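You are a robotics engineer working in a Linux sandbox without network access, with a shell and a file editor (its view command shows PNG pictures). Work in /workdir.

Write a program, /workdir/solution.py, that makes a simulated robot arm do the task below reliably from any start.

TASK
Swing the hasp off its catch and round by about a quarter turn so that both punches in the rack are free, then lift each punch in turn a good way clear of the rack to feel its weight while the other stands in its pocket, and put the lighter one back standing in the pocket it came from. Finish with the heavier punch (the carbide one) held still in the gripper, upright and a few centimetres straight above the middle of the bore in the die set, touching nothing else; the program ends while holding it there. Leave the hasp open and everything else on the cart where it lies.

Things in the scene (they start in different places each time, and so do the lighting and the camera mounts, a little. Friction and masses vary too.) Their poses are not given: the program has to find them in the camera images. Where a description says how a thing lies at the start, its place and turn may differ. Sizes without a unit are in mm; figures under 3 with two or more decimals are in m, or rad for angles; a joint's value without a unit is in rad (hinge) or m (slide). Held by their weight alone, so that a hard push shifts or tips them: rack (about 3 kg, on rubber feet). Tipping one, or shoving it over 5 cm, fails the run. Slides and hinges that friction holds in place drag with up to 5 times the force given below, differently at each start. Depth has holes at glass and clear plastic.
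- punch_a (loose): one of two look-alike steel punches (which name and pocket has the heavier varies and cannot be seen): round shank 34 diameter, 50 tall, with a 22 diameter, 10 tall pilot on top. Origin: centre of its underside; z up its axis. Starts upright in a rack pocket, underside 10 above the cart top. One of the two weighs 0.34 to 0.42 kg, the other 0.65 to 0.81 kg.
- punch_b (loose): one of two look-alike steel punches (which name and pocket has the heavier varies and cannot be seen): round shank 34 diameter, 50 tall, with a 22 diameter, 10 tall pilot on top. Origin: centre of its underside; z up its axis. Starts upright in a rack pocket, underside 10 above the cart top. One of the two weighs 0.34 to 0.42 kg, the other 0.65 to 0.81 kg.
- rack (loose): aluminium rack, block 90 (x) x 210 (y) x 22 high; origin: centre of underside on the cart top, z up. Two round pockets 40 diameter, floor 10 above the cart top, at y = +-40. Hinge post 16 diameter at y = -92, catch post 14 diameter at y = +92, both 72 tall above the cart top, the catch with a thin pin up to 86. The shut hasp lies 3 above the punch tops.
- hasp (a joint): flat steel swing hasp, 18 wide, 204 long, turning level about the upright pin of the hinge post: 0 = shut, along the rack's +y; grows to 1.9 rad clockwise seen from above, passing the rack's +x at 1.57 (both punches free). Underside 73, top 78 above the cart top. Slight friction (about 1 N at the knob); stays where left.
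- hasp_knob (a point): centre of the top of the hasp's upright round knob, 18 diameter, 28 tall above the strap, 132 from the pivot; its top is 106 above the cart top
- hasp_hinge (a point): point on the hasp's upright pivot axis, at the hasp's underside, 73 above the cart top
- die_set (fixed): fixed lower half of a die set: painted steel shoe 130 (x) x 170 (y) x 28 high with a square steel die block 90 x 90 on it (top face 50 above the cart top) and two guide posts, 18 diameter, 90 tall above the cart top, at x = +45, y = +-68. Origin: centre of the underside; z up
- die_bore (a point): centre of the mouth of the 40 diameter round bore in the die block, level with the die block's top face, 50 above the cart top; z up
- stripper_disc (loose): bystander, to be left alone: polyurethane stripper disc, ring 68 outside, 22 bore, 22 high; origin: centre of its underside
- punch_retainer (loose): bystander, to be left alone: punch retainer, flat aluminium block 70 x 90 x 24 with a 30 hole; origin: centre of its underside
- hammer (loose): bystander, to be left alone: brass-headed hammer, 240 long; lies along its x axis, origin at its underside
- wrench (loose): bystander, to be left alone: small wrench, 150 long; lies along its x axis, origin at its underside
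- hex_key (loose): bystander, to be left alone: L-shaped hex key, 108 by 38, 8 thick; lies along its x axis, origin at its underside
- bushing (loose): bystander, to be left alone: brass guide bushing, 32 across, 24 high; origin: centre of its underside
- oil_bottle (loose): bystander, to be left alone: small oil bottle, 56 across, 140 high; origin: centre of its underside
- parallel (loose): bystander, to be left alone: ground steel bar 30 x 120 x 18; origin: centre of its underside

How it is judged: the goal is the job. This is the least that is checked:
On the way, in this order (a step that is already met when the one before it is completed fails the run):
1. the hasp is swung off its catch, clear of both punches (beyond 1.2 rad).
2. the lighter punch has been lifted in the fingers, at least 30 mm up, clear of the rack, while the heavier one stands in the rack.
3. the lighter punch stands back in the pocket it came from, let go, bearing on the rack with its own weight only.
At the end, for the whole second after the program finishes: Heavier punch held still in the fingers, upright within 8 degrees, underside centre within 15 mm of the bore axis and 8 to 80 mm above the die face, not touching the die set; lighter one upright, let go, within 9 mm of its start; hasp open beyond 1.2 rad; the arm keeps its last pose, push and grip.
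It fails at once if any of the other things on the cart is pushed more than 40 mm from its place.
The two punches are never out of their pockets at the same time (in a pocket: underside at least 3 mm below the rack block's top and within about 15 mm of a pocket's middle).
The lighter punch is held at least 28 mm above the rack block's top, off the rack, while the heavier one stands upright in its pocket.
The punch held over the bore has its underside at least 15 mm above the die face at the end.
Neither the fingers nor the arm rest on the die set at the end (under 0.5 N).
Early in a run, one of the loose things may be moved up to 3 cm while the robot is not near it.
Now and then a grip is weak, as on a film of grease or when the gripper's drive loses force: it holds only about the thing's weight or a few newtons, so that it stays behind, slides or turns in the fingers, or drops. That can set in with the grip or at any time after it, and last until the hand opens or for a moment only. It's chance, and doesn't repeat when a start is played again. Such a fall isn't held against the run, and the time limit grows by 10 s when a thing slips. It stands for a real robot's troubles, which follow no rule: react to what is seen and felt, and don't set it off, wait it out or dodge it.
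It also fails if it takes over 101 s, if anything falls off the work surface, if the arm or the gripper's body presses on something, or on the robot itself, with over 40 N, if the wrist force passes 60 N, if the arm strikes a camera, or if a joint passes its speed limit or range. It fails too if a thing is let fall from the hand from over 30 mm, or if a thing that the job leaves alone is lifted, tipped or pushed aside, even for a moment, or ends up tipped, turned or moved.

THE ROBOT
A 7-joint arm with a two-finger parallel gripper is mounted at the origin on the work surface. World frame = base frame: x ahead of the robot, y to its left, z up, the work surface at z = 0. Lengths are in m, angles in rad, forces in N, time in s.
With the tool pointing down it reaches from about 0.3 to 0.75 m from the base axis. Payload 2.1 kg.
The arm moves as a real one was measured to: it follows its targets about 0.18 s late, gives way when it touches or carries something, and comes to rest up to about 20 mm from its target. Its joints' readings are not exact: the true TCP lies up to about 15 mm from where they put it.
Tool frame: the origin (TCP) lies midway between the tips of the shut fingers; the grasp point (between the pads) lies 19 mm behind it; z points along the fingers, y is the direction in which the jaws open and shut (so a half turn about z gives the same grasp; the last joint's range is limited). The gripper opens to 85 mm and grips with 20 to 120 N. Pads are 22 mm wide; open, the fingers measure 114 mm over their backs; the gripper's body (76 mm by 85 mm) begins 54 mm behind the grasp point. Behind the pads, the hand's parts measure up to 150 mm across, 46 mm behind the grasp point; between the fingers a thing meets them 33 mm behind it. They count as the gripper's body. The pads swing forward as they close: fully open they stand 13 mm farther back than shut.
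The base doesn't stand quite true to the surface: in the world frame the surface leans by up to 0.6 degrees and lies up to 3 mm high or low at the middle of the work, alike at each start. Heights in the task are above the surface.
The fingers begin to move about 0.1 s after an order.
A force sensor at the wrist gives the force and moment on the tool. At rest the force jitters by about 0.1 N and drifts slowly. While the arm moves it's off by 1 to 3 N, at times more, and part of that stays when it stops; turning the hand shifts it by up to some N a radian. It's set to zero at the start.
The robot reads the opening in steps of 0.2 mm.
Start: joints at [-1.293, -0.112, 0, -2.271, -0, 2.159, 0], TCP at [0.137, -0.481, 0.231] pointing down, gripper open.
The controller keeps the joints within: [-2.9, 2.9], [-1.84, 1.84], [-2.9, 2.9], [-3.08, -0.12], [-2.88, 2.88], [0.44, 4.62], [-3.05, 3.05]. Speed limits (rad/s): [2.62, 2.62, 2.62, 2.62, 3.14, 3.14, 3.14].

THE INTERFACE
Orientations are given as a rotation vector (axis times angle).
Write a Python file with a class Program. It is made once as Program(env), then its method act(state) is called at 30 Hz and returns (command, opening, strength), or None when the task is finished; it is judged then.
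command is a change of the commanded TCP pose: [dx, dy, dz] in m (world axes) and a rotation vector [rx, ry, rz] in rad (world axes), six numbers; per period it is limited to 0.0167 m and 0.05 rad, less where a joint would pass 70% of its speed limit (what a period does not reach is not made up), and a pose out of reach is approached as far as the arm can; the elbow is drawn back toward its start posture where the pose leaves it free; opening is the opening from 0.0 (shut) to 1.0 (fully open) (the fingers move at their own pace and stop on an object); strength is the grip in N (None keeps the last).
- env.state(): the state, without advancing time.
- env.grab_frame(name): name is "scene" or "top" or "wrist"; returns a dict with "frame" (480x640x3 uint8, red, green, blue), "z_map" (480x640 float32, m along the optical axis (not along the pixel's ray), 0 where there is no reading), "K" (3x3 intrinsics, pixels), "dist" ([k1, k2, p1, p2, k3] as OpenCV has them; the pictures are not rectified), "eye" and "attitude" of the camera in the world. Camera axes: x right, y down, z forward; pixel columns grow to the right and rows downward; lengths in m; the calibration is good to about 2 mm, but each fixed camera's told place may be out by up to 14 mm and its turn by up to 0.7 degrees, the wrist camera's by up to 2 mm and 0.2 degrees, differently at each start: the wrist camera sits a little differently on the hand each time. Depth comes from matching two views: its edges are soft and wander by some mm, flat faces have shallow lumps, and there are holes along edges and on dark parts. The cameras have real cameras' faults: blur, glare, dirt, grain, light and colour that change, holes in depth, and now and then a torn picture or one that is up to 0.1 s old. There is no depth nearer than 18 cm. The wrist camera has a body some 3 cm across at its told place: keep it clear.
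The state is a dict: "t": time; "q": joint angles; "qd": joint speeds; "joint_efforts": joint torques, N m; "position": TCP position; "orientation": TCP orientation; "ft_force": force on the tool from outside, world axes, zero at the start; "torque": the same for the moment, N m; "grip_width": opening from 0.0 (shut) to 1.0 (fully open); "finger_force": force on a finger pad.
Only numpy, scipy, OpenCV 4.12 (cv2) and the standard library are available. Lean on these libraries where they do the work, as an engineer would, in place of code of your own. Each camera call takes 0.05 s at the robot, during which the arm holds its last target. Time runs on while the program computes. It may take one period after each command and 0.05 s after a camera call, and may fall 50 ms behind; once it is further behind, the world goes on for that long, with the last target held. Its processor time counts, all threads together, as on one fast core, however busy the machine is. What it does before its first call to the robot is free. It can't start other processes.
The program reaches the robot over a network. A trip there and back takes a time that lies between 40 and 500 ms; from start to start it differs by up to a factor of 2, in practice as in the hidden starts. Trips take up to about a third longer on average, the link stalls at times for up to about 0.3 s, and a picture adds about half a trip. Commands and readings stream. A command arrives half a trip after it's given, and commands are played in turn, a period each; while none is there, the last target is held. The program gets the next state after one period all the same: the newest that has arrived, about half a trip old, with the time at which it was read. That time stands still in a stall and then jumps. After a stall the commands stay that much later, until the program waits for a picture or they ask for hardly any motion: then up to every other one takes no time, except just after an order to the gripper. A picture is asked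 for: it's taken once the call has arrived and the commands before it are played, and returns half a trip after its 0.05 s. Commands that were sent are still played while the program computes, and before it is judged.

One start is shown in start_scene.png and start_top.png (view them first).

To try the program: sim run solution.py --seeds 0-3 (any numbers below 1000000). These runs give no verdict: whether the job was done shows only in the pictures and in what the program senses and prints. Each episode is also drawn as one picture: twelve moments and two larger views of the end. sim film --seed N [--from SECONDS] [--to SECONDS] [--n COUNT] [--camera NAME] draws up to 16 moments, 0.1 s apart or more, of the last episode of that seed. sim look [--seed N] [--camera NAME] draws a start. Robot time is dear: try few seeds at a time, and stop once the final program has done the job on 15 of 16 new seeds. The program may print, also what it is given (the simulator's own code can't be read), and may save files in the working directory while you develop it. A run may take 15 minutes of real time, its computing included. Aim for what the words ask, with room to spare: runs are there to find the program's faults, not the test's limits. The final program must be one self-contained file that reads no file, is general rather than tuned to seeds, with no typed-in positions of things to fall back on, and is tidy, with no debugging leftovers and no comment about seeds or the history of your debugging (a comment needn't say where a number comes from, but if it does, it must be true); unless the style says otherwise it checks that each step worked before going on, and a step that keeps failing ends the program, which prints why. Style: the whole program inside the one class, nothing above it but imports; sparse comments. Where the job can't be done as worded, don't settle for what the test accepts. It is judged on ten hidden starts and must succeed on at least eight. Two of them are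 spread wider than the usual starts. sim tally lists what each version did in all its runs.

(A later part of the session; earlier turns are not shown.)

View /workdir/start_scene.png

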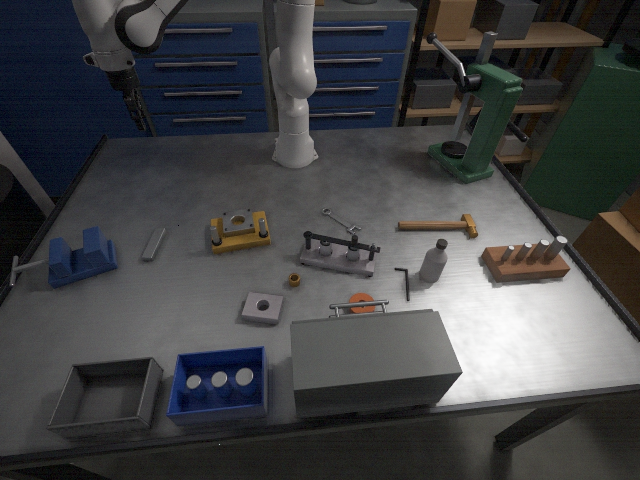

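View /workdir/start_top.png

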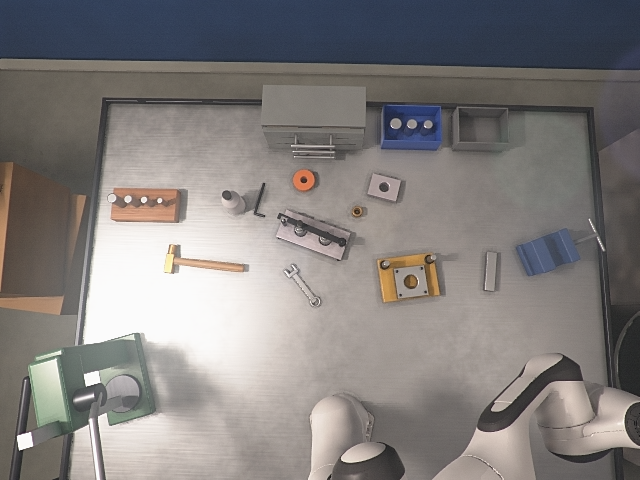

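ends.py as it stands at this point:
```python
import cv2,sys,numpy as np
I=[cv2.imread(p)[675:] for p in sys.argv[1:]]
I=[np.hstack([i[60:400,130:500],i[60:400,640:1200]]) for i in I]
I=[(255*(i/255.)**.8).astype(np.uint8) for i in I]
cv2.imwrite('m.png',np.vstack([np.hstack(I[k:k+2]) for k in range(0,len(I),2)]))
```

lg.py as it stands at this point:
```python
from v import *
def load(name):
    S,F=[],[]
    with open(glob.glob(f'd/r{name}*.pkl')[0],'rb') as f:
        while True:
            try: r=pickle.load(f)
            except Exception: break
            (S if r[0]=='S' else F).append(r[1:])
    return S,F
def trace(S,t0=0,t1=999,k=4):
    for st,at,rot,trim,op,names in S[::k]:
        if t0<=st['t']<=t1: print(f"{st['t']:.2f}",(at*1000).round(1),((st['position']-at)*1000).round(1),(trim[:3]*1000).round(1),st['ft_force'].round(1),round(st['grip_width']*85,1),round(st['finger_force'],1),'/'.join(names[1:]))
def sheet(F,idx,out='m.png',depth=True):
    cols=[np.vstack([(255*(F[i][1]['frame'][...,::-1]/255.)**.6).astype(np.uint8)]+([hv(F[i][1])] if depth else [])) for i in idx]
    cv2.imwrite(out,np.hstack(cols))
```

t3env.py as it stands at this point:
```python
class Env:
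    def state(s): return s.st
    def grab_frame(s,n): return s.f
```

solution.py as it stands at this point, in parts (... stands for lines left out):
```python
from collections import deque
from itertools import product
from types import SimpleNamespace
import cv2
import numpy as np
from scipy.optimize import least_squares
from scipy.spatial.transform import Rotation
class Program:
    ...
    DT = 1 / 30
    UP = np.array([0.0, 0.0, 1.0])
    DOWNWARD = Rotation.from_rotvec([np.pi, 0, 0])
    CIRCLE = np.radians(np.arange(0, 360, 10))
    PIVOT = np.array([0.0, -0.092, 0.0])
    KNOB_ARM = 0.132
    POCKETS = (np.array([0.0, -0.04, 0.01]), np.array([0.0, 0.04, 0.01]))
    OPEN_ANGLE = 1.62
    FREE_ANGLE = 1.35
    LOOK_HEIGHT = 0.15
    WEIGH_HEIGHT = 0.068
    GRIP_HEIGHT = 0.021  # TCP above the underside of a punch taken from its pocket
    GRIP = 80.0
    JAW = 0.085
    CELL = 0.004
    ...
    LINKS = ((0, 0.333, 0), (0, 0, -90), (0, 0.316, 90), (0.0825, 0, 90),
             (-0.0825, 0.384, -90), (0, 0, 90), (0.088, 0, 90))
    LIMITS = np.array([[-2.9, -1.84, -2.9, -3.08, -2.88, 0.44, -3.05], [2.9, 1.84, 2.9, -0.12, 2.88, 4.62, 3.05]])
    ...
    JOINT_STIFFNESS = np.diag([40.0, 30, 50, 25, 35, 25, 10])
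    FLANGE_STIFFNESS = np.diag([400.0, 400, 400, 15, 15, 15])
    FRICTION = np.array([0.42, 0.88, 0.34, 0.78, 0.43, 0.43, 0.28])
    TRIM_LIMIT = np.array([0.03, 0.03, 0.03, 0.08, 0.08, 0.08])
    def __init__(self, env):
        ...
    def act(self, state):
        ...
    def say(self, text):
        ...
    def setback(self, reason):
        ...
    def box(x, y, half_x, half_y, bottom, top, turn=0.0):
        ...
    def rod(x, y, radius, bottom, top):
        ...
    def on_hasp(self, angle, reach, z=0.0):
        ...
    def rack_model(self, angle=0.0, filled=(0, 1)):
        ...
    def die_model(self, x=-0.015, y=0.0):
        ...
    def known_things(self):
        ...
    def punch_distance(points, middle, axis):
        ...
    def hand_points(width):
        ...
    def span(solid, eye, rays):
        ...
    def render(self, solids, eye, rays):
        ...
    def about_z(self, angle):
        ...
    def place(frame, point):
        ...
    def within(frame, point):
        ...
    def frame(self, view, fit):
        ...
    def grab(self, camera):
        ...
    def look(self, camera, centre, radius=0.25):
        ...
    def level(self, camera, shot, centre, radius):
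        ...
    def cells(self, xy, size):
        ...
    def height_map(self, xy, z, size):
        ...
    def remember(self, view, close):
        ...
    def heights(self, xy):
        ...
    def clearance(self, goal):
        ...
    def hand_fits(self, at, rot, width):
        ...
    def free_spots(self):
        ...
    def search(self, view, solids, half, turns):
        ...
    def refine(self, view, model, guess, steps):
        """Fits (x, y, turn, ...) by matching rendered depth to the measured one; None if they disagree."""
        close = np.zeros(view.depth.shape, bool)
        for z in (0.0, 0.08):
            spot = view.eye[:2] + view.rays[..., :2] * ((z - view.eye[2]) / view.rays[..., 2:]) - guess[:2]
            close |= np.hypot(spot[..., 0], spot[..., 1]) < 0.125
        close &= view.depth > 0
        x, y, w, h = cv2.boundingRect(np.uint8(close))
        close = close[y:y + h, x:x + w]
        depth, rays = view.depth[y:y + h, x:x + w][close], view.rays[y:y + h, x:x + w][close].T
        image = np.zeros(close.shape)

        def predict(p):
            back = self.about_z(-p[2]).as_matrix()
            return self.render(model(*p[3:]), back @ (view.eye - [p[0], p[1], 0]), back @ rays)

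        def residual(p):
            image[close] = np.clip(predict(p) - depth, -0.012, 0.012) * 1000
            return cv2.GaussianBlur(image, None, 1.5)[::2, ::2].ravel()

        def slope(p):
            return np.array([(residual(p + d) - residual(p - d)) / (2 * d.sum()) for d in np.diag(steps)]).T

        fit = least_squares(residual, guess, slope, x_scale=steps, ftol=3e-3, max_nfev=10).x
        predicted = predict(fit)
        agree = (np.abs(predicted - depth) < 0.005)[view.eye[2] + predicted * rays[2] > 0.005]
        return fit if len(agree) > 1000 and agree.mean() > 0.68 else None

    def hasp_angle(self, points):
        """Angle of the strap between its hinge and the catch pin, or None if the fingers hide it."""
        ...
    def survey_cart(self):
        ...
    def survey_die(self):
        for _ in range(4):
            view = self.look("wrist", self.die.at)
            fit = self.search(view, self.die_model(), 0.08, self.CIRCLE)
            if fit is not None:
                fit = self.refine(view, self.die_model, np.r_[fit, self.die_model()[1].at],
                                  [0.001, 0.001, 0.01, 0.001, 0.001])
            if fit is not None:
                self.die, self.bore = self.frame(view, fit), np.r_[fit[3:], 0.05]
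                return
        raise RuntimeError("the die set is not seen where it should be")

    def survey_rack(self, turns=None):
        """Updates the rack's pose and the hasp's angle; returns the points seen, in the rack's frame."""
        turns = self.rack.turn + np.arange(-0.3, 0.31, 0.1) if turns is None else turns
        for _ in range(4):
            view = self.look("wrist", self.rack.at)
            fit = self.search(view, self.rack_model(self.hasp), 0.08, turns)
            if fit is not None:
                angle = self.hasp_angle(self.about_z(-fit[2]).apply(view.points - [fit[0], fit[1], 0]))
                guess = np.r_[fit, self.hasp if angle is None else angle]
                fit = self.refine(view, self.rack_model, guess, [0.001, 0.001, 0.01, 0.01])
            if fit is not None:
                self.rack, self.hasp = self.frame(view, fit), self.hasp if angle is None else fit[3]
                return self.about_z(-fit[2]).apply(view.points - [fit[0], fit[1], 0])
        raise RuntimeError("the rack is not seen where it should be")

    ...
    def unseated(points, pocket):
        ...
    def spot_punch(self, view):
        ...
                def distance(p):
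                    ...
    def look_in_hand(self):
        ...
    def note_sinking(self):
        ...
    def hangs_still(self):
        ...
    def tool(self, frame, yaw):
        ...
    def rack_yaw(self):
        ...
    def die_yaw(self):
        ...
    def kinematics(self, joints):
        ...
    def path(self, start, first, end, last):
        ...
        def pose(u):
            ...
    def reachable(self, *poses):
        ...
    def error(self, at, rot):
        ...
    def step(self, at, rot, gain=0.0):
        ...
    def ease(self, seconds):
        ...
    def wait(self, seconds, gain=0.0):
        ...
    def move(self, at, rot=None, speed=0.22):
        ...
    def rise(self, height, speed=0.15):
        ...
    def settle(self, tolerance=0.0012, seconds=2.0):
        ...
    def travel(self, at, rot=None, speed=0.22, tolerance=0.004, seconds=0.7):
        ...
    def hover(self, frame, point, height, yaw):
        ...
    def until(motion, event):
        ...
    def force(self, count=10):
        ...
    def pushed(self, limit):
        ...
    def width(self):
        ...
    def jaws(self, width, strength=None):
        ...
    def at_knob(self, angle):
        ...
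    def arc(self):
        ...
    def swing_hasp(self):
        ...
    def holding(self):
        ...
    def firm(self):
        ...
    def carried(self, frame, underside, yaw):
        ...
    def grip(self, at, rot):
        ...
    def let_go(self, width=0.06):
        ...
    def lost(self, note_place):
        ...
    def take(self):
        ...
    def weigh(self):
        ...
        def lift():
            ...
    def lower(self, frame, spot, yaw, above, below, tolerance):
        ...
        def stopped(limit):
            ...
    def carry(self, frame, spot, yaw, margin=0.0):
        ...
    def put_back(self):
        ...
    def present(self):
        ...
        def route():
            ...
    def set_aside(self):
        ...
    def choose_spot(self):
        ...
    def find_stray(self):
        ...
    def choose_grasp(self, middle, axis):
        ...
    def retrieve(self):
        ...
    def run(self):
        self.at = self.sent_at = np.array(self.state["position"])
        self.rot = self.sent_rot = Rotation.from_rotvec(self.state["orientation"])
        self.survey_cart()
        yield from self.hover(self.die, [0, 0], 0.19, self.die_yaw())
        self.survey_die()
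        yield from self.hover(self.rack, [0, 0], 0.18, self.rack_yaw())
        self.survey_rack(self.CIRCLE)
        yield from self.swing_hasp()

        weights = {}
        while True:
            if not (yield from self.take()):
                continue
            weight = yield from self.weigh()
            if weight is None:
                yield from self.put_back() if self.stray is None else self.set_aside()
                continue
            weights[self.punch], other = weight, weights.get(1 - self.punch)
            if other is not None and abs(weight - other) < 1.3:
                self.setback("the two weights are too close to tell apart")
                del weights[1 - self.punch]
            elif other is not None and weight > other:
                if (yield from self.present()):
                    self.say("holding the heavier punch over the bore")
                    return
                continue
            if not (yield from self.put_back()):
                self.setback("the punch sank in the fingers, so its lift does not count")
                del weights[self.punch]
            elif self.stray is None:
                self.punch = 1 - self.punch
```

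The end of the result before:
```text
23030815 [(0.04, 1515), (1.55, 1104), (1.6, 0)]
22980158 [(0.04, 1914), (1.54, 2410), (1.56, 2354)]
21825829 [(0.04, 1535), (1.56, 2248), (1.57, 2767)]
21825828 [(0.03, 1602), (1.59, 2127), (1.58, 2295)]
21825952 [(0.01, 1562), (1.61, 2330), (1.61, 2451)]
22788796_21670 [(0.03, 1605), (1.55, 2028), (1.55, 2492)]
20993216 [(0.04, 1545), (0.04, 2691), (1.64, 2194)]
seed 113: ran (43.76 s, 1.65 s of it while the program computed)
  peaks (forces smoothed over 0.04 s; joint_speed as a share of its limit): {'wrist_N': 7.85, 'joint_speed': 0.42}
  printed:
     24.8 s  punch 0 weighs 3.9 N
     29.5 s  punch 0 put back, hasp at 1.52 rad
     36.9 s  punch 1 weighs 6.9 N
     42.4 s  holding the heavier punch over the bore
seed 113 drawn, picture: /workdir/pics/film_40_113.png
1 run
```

```bash
cd /workdir; for r in 200-203 204-207 208-211 212-215; do sim run solution.py --seeds $r | grep -v -e drawn -e printed; done; sim tally | tail -1; python3 ends.py $(for s in $(seq 200 215); do ls -t pics/film_*_$s.png | head -1; done); python3 -c "
import cv2;a=cv2.imread('m.png');cv2.imwrite('m.png',a[:1360]);cv2.imwrite('m2.png',a[1360:])"
```

View /workdir/m.png

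View /workdir/m2.png

```text
seed 200: ran (20.78 s, 1.18 s of it while the program computed)
  peaks (forces smoothed over 0.04 s; joint_speed as a share of its limit): {'wrist_N': 1.11, 'joint_speed': 0.42}
     19.4 s  giving up: the rack is not seen where it should be
seed 201: ran (55.66 s, 1.93 s of it while the program computed)
  peaks (forces smoothed over 0.04 s; joint_speed as a share of its limit): {'wrist_N': 7.86, 'joint_speed': 0.36}
     24.7 s  punch 0 weighs 7.0 N
     29.5 s  punch 0 put back, hasp at 1.53 rad
     38.1 s  punch 1 weighs 3.6 N
     42.9 s  punch 1 put back, hasp at 1.54 rad
     49.5 s  punch 0 weighs 6.9 N
     54.3 s  holding the heavier punch over the bore
seed 202: ran (43.07 s, 1.55 s of it while the program computed)
  peaks (forces smoothed over 0.04 s; joint_speed as a share of its limit): {'wrist_N': 8.87, 'joint_speed': 0.4}
     24.1 s  punch 0 weighs 3.8 N
     29.2 s  punch 0 put back, hasp at 1.58 rad
     37.5 s  punch 1 weighs 7.9 N
     41.6 s  holding the heavier punch over the bore
seed 203: ran (57.53 s, 1.93 s of it while the program computed)
  peaks (forces smoothed over 0.04 s; joint_speed as a share of its limit): {'wrist_N': 8.76, 'joint_speed': 0.36}
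     24.0 s  punch 0 weighs 7.6 N
     29.7 s  punch 0 put back, hasp at 1.61 rad
     37.5 s  punch 1 weighs 3.9 N
     43.8 s  punch 1 put back, hasp at 1.60 rad
     51.5 s  punch 0 weighs 7.5 N
     56.1 s  holding the heavier punch over the bore
4 run
seed 204: ran (57.03 s, 1.79 s of it while the program computed)
  peaks (forces smoothed over 0.04 s; joint_speed as a share of its limit): {'wrist_N': 14.75, 'joint_speed': 0.36}
     24.6 s  punch 0 weighs 7.4 N
     29.9 s  punch 0 put back, hasp at 1.60 rad
     36.9 s  punch 1 weighs 3.6 N
     41.9 s  punch 1 put back, hasp at 1.61 rad
     49.7 s  punch 0 weighs 7.3 N
     55.6 s  holding the heavier punch over the bore
seed 205: ran (64.31 s, 2.01 s of it while the program computed)
  peaks (forces smoothed over 0.04 s; joint_speed as a share of its limit): {'wrist_N': 9.72, 'joint_speed': 0.37}
     23.7 s  the grip did not hold during the lift
     26.7 s  punch 0 put back, hasp at 1.59 rad
     32.8 s  punch 0 weighs 7.5 N
     38.2 s  punch 0 put back, hasp at 1.59 rad
     45.9 s  punch 1 weighs 4.0 N
     51.1 s  punch 1 put back, hasp at 1.60 rad
     58.4 s  punch 0 weighs 7.4 N
     62.9 s  holding the heavier punch over the bore
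seed 206: ran (55.07 s, 1.69 s of it while the program computed)
  peaks (forces smoothed over 0.04 s; joint_speed as a share of its limit): {'wrist_N': 8.14, 'joint_speed': 0.37}
     24.0 s  punch 0 weighs 7.3 N
     29.2 s  punch 0 put back, hasp at 1.54 rad
     36.7 s  punch 1 weighs 3.3 N
     41.6 s  punch 1 put back, hasp at 1.54 rad
     48.8 s  punch 0 weighs 7.1 N
     53.6 s  holding the heavier punch over the bore
seed 207: ran (42.32 s, 1.71 s of it while the program computed)
  peaks (forces smoothed over 0.04 s; joint_speed as a share of its limit): {'wrist_N': 7.73, 'joint_speed': 0.37}
     24.0 s  punch 0 weighs 3.6 N
     28.9 s  punch 0 put back, hasp at 1.57 rad
     35.9 s  punch 1 weighs 6.7 N
     40.9 s  holding the heavier punch over the bore
4 run
seed 208: ran (42.41 s, 1.64 s of it while the program computed)
  peaks (forces smoothed over 0.04 s; joint_speed as a share of its limit): {'wrist_N': 7.68, 'joint_speed': 0.39}
     24.9 s  punch 0 weighs 4.1 N
     30.2 s  punch 0 put back, hasp at 1.62 rad
     37.1 s  punch 1 weighs 6.8 N
     41.0 s  holding the heavier punch over the bore
seed 209: ran (43.15 s, 1.68 s of it while the program computed)
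  peaks (forces smoothed over 0.04 s; joint_speed as a share of its limit): {'wrist_N': 7.56, 'joint_speed': 0.33}
     24.9 s  punch 0 weighs 3.6 N
     30.0 s  punch 0 put back, hasp at 1.55 rad
     36.8 s  punch 1 weighs 6.6 N
     41.7 s  holding the heavier punch over the bore
seed 210: ran (43.33 s, 1.67 s of it while the program computed)
  peaks (forces smoothed over 0.04 s; joint_speed as a share of its limit): {'wrist_N': 8.97, 'joint_speed': 0.38}
     24.3 s  punch 0 weighs 3.6 N
     29.3 s  punch 0 put back, hasp at 1.58 rad
     36.3 s  punch 1 weighs 7.8 N
     41.9 s  holding the heavier punch over the bore
seed 211: ran (54.95 s, 2.08 s of it while the program computed)
  peaks (forces smoothed over 0.04 s; joint_speed as a share of its limit): {'wrist_N': 9.01, 'joint_speed': 0.39}
     24.7 s  the grip did not hold during the lift
     29.4 s  punch 0 put back, hasp at 1.60 rad
     37.2 s  punch 0 weighs 3.9 N
     42.5 s  punch 0 put back, hasp at 1.59 rad
     49.0 s  punch 1 weighs 7.9 N
     53.6 s  holding the heavier punch over the bore
4 run
seed 212: ran (70.88 s, 2.1 s of it while the program computed)
  peaks (forces smoothed over 0.04 s; joint_speed as a share of its limit): {'wrist_N': 12.28, 'joint_speed': 0.37}
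     26.1 s  punch 0 weighs 7.2 N
     28.7 s  punch 0 put back, hasp at 1.57 rad
     28.7 s  the punch sank in the fingers, so its lift does not count
     36.5 s  punch 0 weighs 7.0 N
     41.8 s  punch 0 put back, hasp at 1.57 rad
     50.9 s  punch 1 weighs 4.1 N
     55.9 s  punch 1 put back, hasp at 1.58 rad
     63.0 s  punch 0 weighs 7.1 N
     69.4 s  holding the heavier punch over the bore
seed 213: ran (54.44 s, 1.79 s of it while the program computed)
  peaks (forces smoothed over 0.04 s; joint_speed as a share of its limit): {'wrist_N': 8.76, 'joint_speed': 0.33}
     22.8 s  punch 0 weighs 7.9 N
     28.2 s  punch 0 put back, hasp at 1.58 rad
     35.6 s  punch 1 weighs 4.0 N
     41.5 s  punch 1 put back, hasp at 1.58 rad
     48.4 s  punch 0 weighs 7.7 N
     53.0 s  holding the heavier punch over the bore
seed 214: ran (58.28 s, 1.87 s of it while the program computed)
  peaks (forces smoothed over 0.04 s; joint_speed as a share of its limit): {'wrist_N': 8.69, 'joint_speed': 0.38}
     26.1 s  punch 0 weighs 7.7 N
     31.3 s  punch 0 put back, hasp at 1.57 rad
     38.6 s  punch 1 weighs 3.7 N
     43.6 s  punch 1 put back, hasp at 1.56 rad
     50.6 s  punch 0 weighs 7.8 N
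     56.9 s  holding the heavier punch over the bore
seed 215: ran (63.43 s, 2.31 s of it while the program computed)
  peaks (forces smoothed over 0.04 s; joint_speed as a share of its limit): {'wrist_N': 8.74, 'joint_speed': 0.38}
     23.5 s  the grip did not hold during the lift
     26.3 s  punch 0 put back, hasp at 1.60 rad
     32.2 s  punch 0 weighs 7.9 N
     36.5 s  punch 0 put back, hasp at 1.57 rad
     44.0 s  punch 1 weighs 3.8 N
     48.8 s  punch 1 put back, hasp at 1.58 rad
     55.7 s  punch 0 weighs 7.7 N
     62.0 s  holding the heavier punch over the bore
4 run
version 14, solution.py as it stands: 17 runs, on seeds 113,200-215; peak wrist force 15 N, highest fall 0 mm, largest shift of a thing to be left alone 0 mm
```

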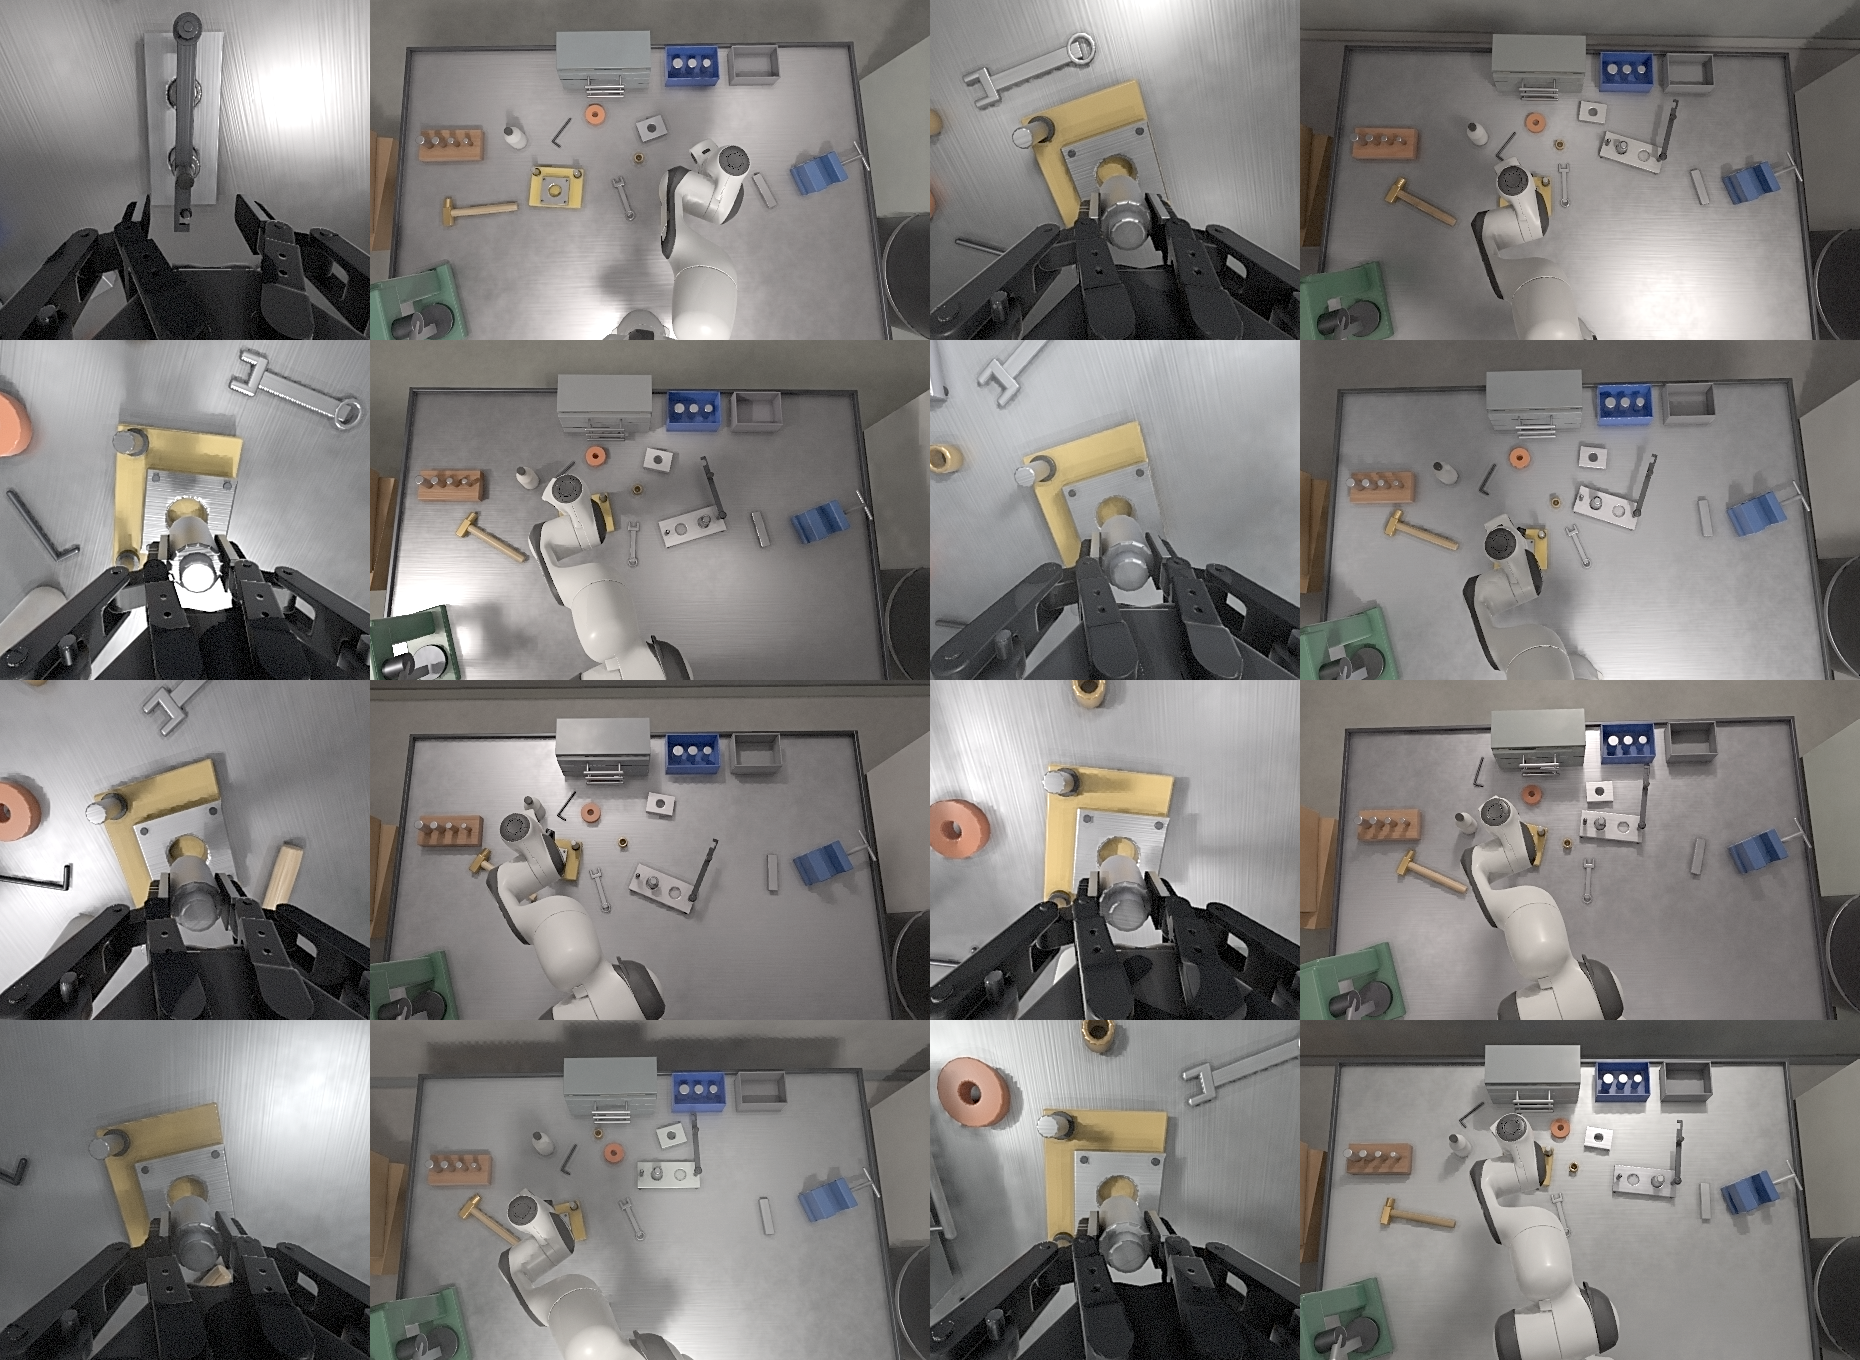

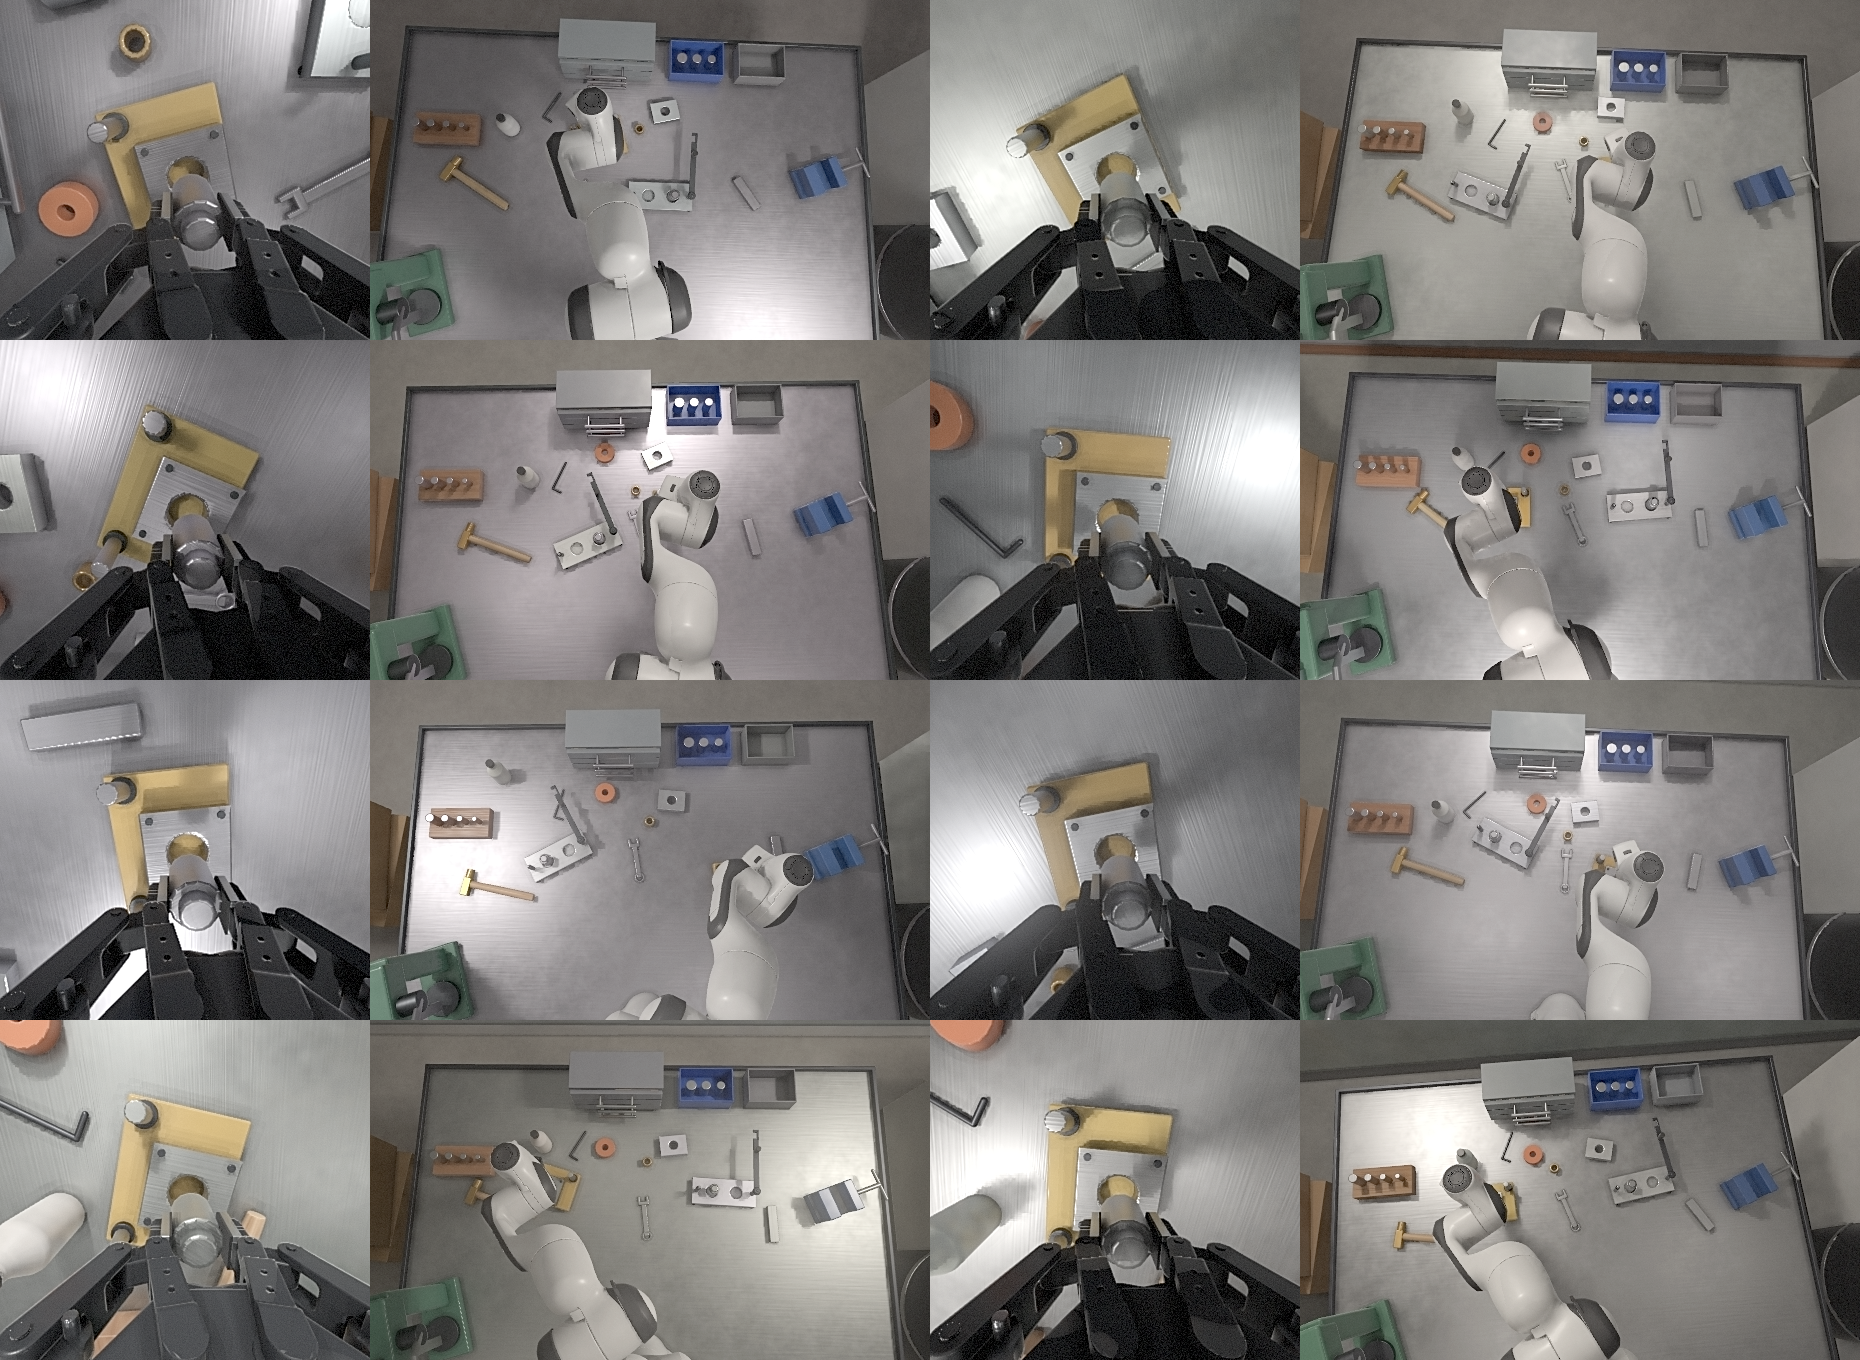

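```bash
cd /workdir; cp solution.py s_v14.py; python3 - <<'E'
s=open('solution.py').read()
def rep(a,b,n=1):
    global s
    assert s.count(a)==n,(a,s.count(a))
    s=s.replace(a,b)
rep("ftol=3e-3, max_nfev=10).x\n        predicted = predict(fit)","ftol=3e-3, max_nfev=10)\n        predicted = predict(fit.x)")
rep("self.die, self.bore = self.frame(view, fit), np.r_[fit[3:], 0.05]","self.die, self.bore = self.frame(view, fit.x), np.r_[fit.x[3:], 0.05]")
a=s.index("    def survey_rack(");b=s.index("        raise RuntimeError(\"the rack is not seen")
s=s[:a]+'''    def survey_rack(self, known=True):
        """Updates the rack's pose and the hasp's angle; returns the points seen, in the rack's frame."""
        for afresh in (not known, not known, True, True):
            view = self.look("wrist", self.rack.at)
            turns = self.CIRCLE if afresh else self.rack.turn + np.arange(-0.3, 0.31, 0.1)
            rough = self.search(view, self.rack_model(0.0 if afresh else self.hasp), 0.08, turns)
            if rough is None:
                continue
            fits = []
            # The rack is nearly symmetric: only the fine fit tells its ends apart.
            for pose in (rough, rough + [0, 0, np.pi]) if afresh else (rough,):
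                angle = self.hasp_angle(self.about_z(-pose[2]).apply(view.points - [pose[0], pose[1], 0]))
                guess = np.r_[pose, self.hasp if angle is None else angle]
                fit = self.refine(view, self.rack_model, guess, [0.001, 0.001, 0.01, 0.01])
                if fit is not None:
                    fits.append((fit.cost, *fit.x[:3], self.hasp if angle is None else fit.x[3]))
            if fits:
                _, x, y, turn, self.hasp = min(fits)
                self.rack = self.frame(view, (x, y, turn))
                return self.about_z(-turn).apply(view.points - [x, y, 0])
'''+s[b:]
rep("self.survey_rack(self.CIRCLE)","self.survey_rack(known=False)")
open('solution.py','w').write(s)
open('s_dbg.py','w').write(s.replace("            if fits:\n","            if afresh: print('   ',[(int(f[0]),round(float(f[3]),2),round(float(f[4]),2)) for f in sorted(fits)],end='')\n            if fits:\n"))
E
cat s_dbg.py wrap.txt | sed 's/def survey_rack(s, \*a)/def survey_rack(s, *a, **k)/; s/super().survey_rack(\*a)/super().survey_rack(*a, **k)/; s/for k in s.POCKETS/for kk in s.POCKETS/; s/d = p - k;/d = p - kk;/' > dev.py
cat >> dev.py <<'E'
_B2 = Program
class Program(_B2):
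    def act(s, st):
        return super().act(st) if st['t'] < 10 else None
E
sim run dev.py --seeds 200
cat > t9.py <<'E'
from lg import *
from s_dbg import Program
from t3env import Env
for p in sorted(glob.glob('d/r*.pkl')):
    name=p[3:-4];S,F=load(name);e=Env();P=Program(e)
    def use(i): e.f,e.st=F[i][1],F[i][2];P.state=e.st
    use(0);P.survey_cart();use(1);P.survey_die();use(2);print(name,end='');P.survey_rack(known=False)
    later=[i for i in range(3,len(F)) if F[i][2]['t']>15]
    if later:
        use(later[0]);P.hasp=1.62;P.survey_rack(known=False)
    print()
E
python3 t9.py
```

```text
seed 200: ran (11.41 s, 1.38 s of it while the program computed)
  peaks (forces smoothed over 0.04 s; joint_speed as a share of its limit): {'wrist_N': 0.92, 'joint_speed': 0.3}
  printed:
    log 24038396_6094
        [(2043, 6.03, 0.03), (15853, 9.15, -0.0)]  8.5 s    dbg rack [ 0.4572 -0.2408  0.0055] 6.025 hasp 0.026 punches [None, array([-8.3, -2.3])] lag 0.31
seed 200 drawn, picture: /workdir/pics/film_57_200.png
1 run
20993208_3088    [(13180, 0.18, 0.03), (24450, 3.31, -0.01)]    []    []    []    []
Traceback (most recent call last):
  File "/workdir/t9.py", line 10, in <module>
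    use(later[0]);P.hasp=1.62;P.survey_rack(known=False)
                              ~~~~~~~~~~~~~^^^^^^^^^^^^^
  File "/workdir/s_dbg.py", line 373, in survey_rack
    raise RuntimeError("the rack is not seen where it should be")
RuntimeError: the rack is not seen where it should be
```

```bash
cd /workdir; python3 - <<'E'
s=open('solution.py').read()
def rep(a,b,n=1):
    global s
    assert s.count(a)==n,(a,s.count(a))
    s=s.replace(a,b)
rep("for afresh in (not known, not known, True, True):","for afresh, hasp in ((not known, self.hasp), (not known, self.hasp), (True, self.hasp), (True, 0.0)):")
rep("self.rack_model(0.0 if afresh else self.hasp), 0.08","self.rack_model(hasp), 0.08")
open('solution.py','w').write(s)
open('s_dbg.py','w').write(s.replace("            if fits:\n","            if afresh: print('   ',[(int(f[0]),round(float(f[3]),2),round(float(f[4]),2)) for f in sorted(fits)],end='')\n            if fits:\n"))
E
python3 t9.py; awk 'length>120' solution.py; diff s_v14.py solution.py | grep -c '^[<>]'
```

```text
20993208_3088    [(13180, 0.18, 0.03), (24450, 3.31, -0.01)]    [(3314, 0.2, 1.61), (26864, 3.33, 1.62)]
20993216_3090    [(2140, 6.11, 0.04), (16291, 9.24, -0.01)]    [(1750, 6.12, 1.64), (28601, 9.26, 1.62)]
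21238566_5205    [(3463, 6.07, 0.06), (20840, 9.19, -0.03)]    [(1605, 6.07, 1.63), (31221, 9.21, 1.62)]
21238566_5206    [(6387, 0.21, 0.02), (18027, 3.33, -0.0)]    [(1904, 0.21, 1.62), (25901, 3.34, 1.62)]
21238599_5209    [(2032, 5.88, 0.03), (12648, 9.0, -0.01)]    [(1697, 5.89, 1.59), (25552, 9.02, 1.62)]
21238632_5204    [(2717, 0.1, 0.03), (13754, 3.22, -0.01)]    [(1985, 0.1, 1.58), (31530, 3.24, 1.62)]
21825828_9663    [(2092, 5.88, 0.03), (15908, 9.01, -0.01)]    [(1605, 5.89, 1.6), (27299, 9.03, 1.62)]
21825829_9662    [(2076, 0.1, 0.04), (14807, 3.22, -0.01)]    [(1740, 0.1, 1.56), (27533, 3.25, 1.62)]
21825885_9658    [(2545, 6.08, 0.06), (21055, 9.18, -0.01)]    [(1710, 6.08, 1.63), (32930, 9.21, 1.62)]
21825952_9659    [(6633, 0.21, 0.01), (19583, 3.33, 0.0)]    [(2334, 0.21, 1.61), (28893, 3.34, 1.62)]
21971610_13331    [(16438, 5.88, 0.05), (30625, 8.99, -0.03)]    [(4535, 5.88, 1.6), (34951, 9.01, 1.62)]
21971610_13333    [(1663, 0.15, 0.03), (15977, 3.27, -0.01)]    [(1455, 0.15, 1.55), (27689, 3.3, 1.62)]
22115977_15680    [(3520, 0.39, 0.04), (18976, 3.5, -0.01)]    [(1757, 0.39, 1.6), (31608, 3.51, 1.62)]
22293518_16982    [(2150, -0.05, 0.05), (19911, 3.07, -0.02)]    [(1744, -0.05, 1.53), (33919, 3.09, 1.62)]
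22548534_19151    [(2306, 6.07, 0.06), (18915, 9.18, -0.02)]    [(1285, 6.07, 1.61), (29235, 9.21, 1.62)]
22721494_20508    [(2433, 6.08, 0.05), (19391, 9.18, -0.02)]    [(1330, 6.08, 1.61), (29675, 9.21, 1.62)]
22788788_21673    [(7546, 6.17, 0.01), (19899, 9.31, 0.0)]    [(1704, -0.09, 1.58), (32548, 3.05, 1.62)]
22788796_21670    [(14695, 5.97, 0.03), (27955, 9.09, -0.01)]    [(3366, 5.98, 1.55), (32199, 9.13, 1.62)]
22788796_21671    [(23472, 5.99, 0.05), (40053, 9.09, -0.02)]    [(6003, 6.0, 1.57), (27320, 9.14, 1.62)]
22980158_25569    [(2476, -0.05, 0.04), (19682, 3.07, -0.01)]    [(1789, -0.05, 1.54), (35416, 3.09, 1.62)]
23030815_26524    [(7503, 0.15, 0.04), (18495, 3.27, -0.02)]    [(7062, 0.15, 1.55), (45584, 3.3, 1.62)]
24038396_6094    [(2043, 6.03, 0.03), (15853, 9.15, -0.0)]
35
```

```bash
cd /workdir; sim run solution.py --seeds 200 | grep -v -e drawn -e printed; sim run solution.py --seeds 300-302 | grep -v -e drawn -e printed; sim tally | tail -1; python3 ends.py $(for s in 200 300 301 302; do ls -t pics/film_*_$s.png | head -1; done); grep -n -e '#' -e print solution.py | grep -v -- '-----'; head -12 solution.py
```

View /workdir/m.png

```text
seed 200: ran (56.78 s, 1.99 s of it while the program computed)
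  peaks (forces smoothed over 0.04 s; joint_speed as a share of its limit): {'wrist_N': 10.32, 'joint_speed': 0.38}
     23.7 s  punch 0 weighs 7.3 N
     28.7 s  punch 0 put back, hasp at 1.58 rad
     36.7 s  punch 1 weighs 3.9 N
     42.0 s  punch 1 put back, hasp at 1.60 rad
     48.9 s  punch 0 weighs 7.3 N
     55.4 s  holding the heavier punch over the bore
1 run
seed 300: ran (54.07 s, 2.18 s of it while the program computed)
  peaks (forces smoothed over 0.04 s; joint_speed as a share of its limit): {'wrist_N': 7.5, 'joint_speed': 0.35}
     23.5 s  punch 0 weighs 6.7 N
     28.5 s  punch 0 put back, hasp at 1.57 rad
     35.9 s  punch 1 weighs 3.6 N
     41.7 s  punch 1 put back, hasp at 1.57 rad
     48.6 s  punch 0 weighs 6.6 N
     52.7 s  holding the heavier punch over the bore
seed 301: ran (44.95 s, 1.91 s of it while the program computed)
  peaks (forces smoothed over 0.04 s; joint_speed as a share of its limit): {'wrist_N': 7.84, 'joint_speed': 0.39}
     25.4 s  punch 0 weighs 3.4 N
     30.9 s  punch 0 put back, hasp at 1.59 rad
     38.7 s  punch 1 weighs 6.7 N
     43.5 s  holding the heavier punch over the bore
seed 302: ran (44.27 s, 1.77 s of it while the program computed)
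  peaks (forces smoothed over 0.04 s; joint_speed as a share of its limit): {'wrist_N': 8.9, 'joint_speed': 0.37}
     24.6 s  punch 0 weighs 4.0 N
     29.8 s  punch 0 put back, hasp at 1.56 rad
     38.5 s  punch 1 weighs 7.9 N
     42.8 s  holding the heavier punch over the bore
3 run
version 16, solution.py as it stands: 4 runs, on seeds 200,300-302; peak wrist force 10 N, highest fall 0 mm, largest shift of a thing to be left alone 0 mm
29:    GRIP_HEIGHT = 0.021  # TCP above the underside of a punch taken from its pocket
34:    # Modified Denavit-Hartenberg parameters: a, d, alpha.
38:    # The arm's give and most of its joint friction, checked against its recorded motion.
53:        self.hold = None  # the tool's pose in the frame of the punch it holds
54:        self.punch = 0  # the one in hand or next to be taken, named after its pocket
55:        self.stray = None  # roughly where it is, when it is not at its pocket
56:        self.expected = None  # its middle and axis, when it was just stood on the cart
70:        print(f"{self.state['t']:5.1f} s  {text}")
217:            # Half the lean seen is put down to the hand's own tilt, which does not move it sideways going down.
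361:            # The rack is nearly symmetric: only the fine fit tells its ends apart.
839:            # A punch that stays lying is laid across the arm, where the wrist can lean over it.
from collections import deque
from itertools import product
from types import SimpleNamespace

import cv2
import numpy as np
from scipy.optimize import least_squares
from scipy.spatial.transform import Rotation


class Program:
    """Opens the hasp, weighs both punches and holds the heavier one over the die bore.
```

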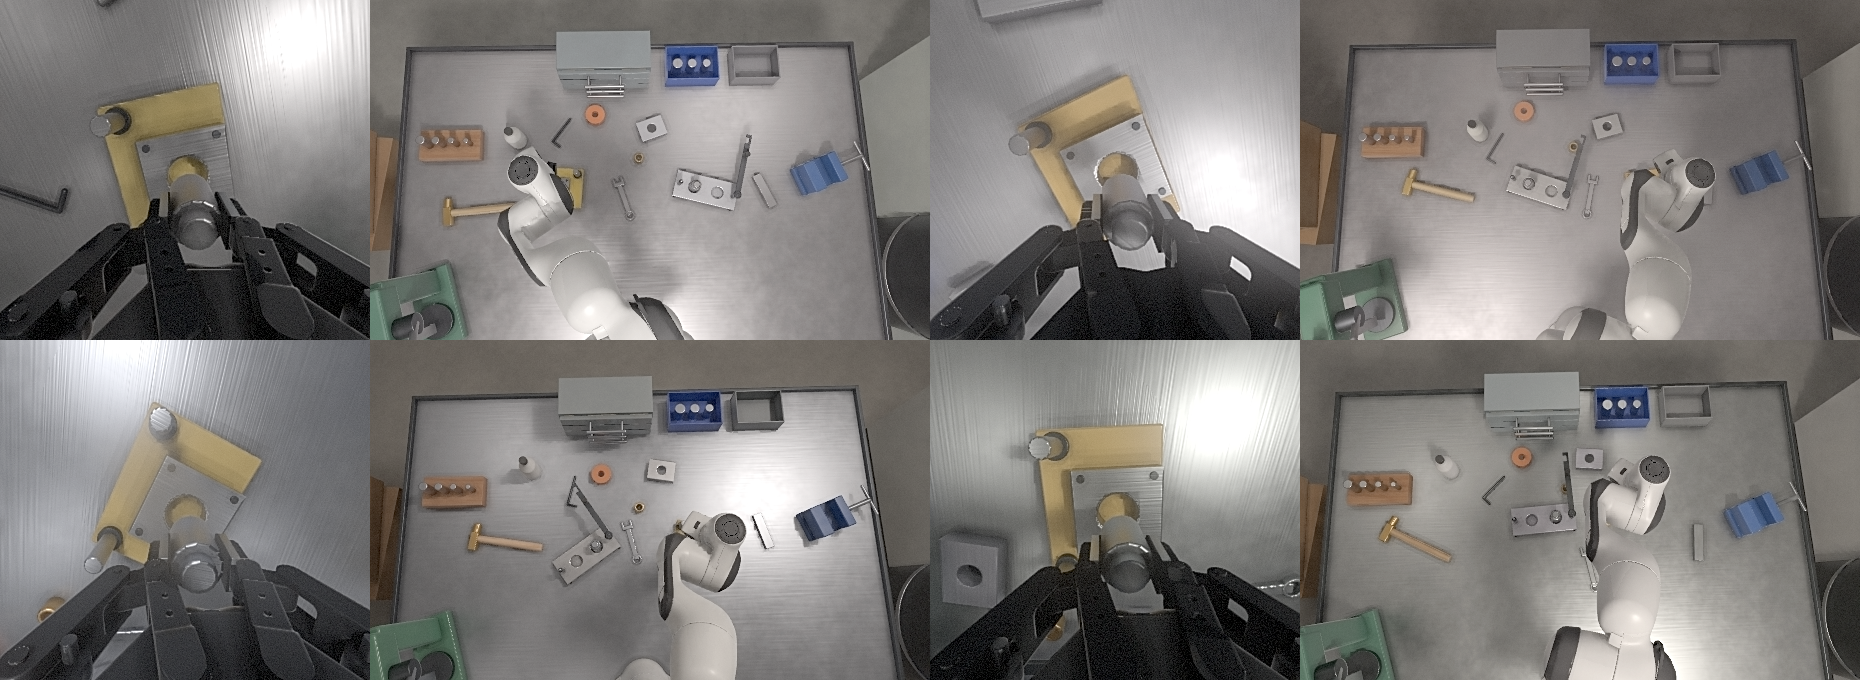

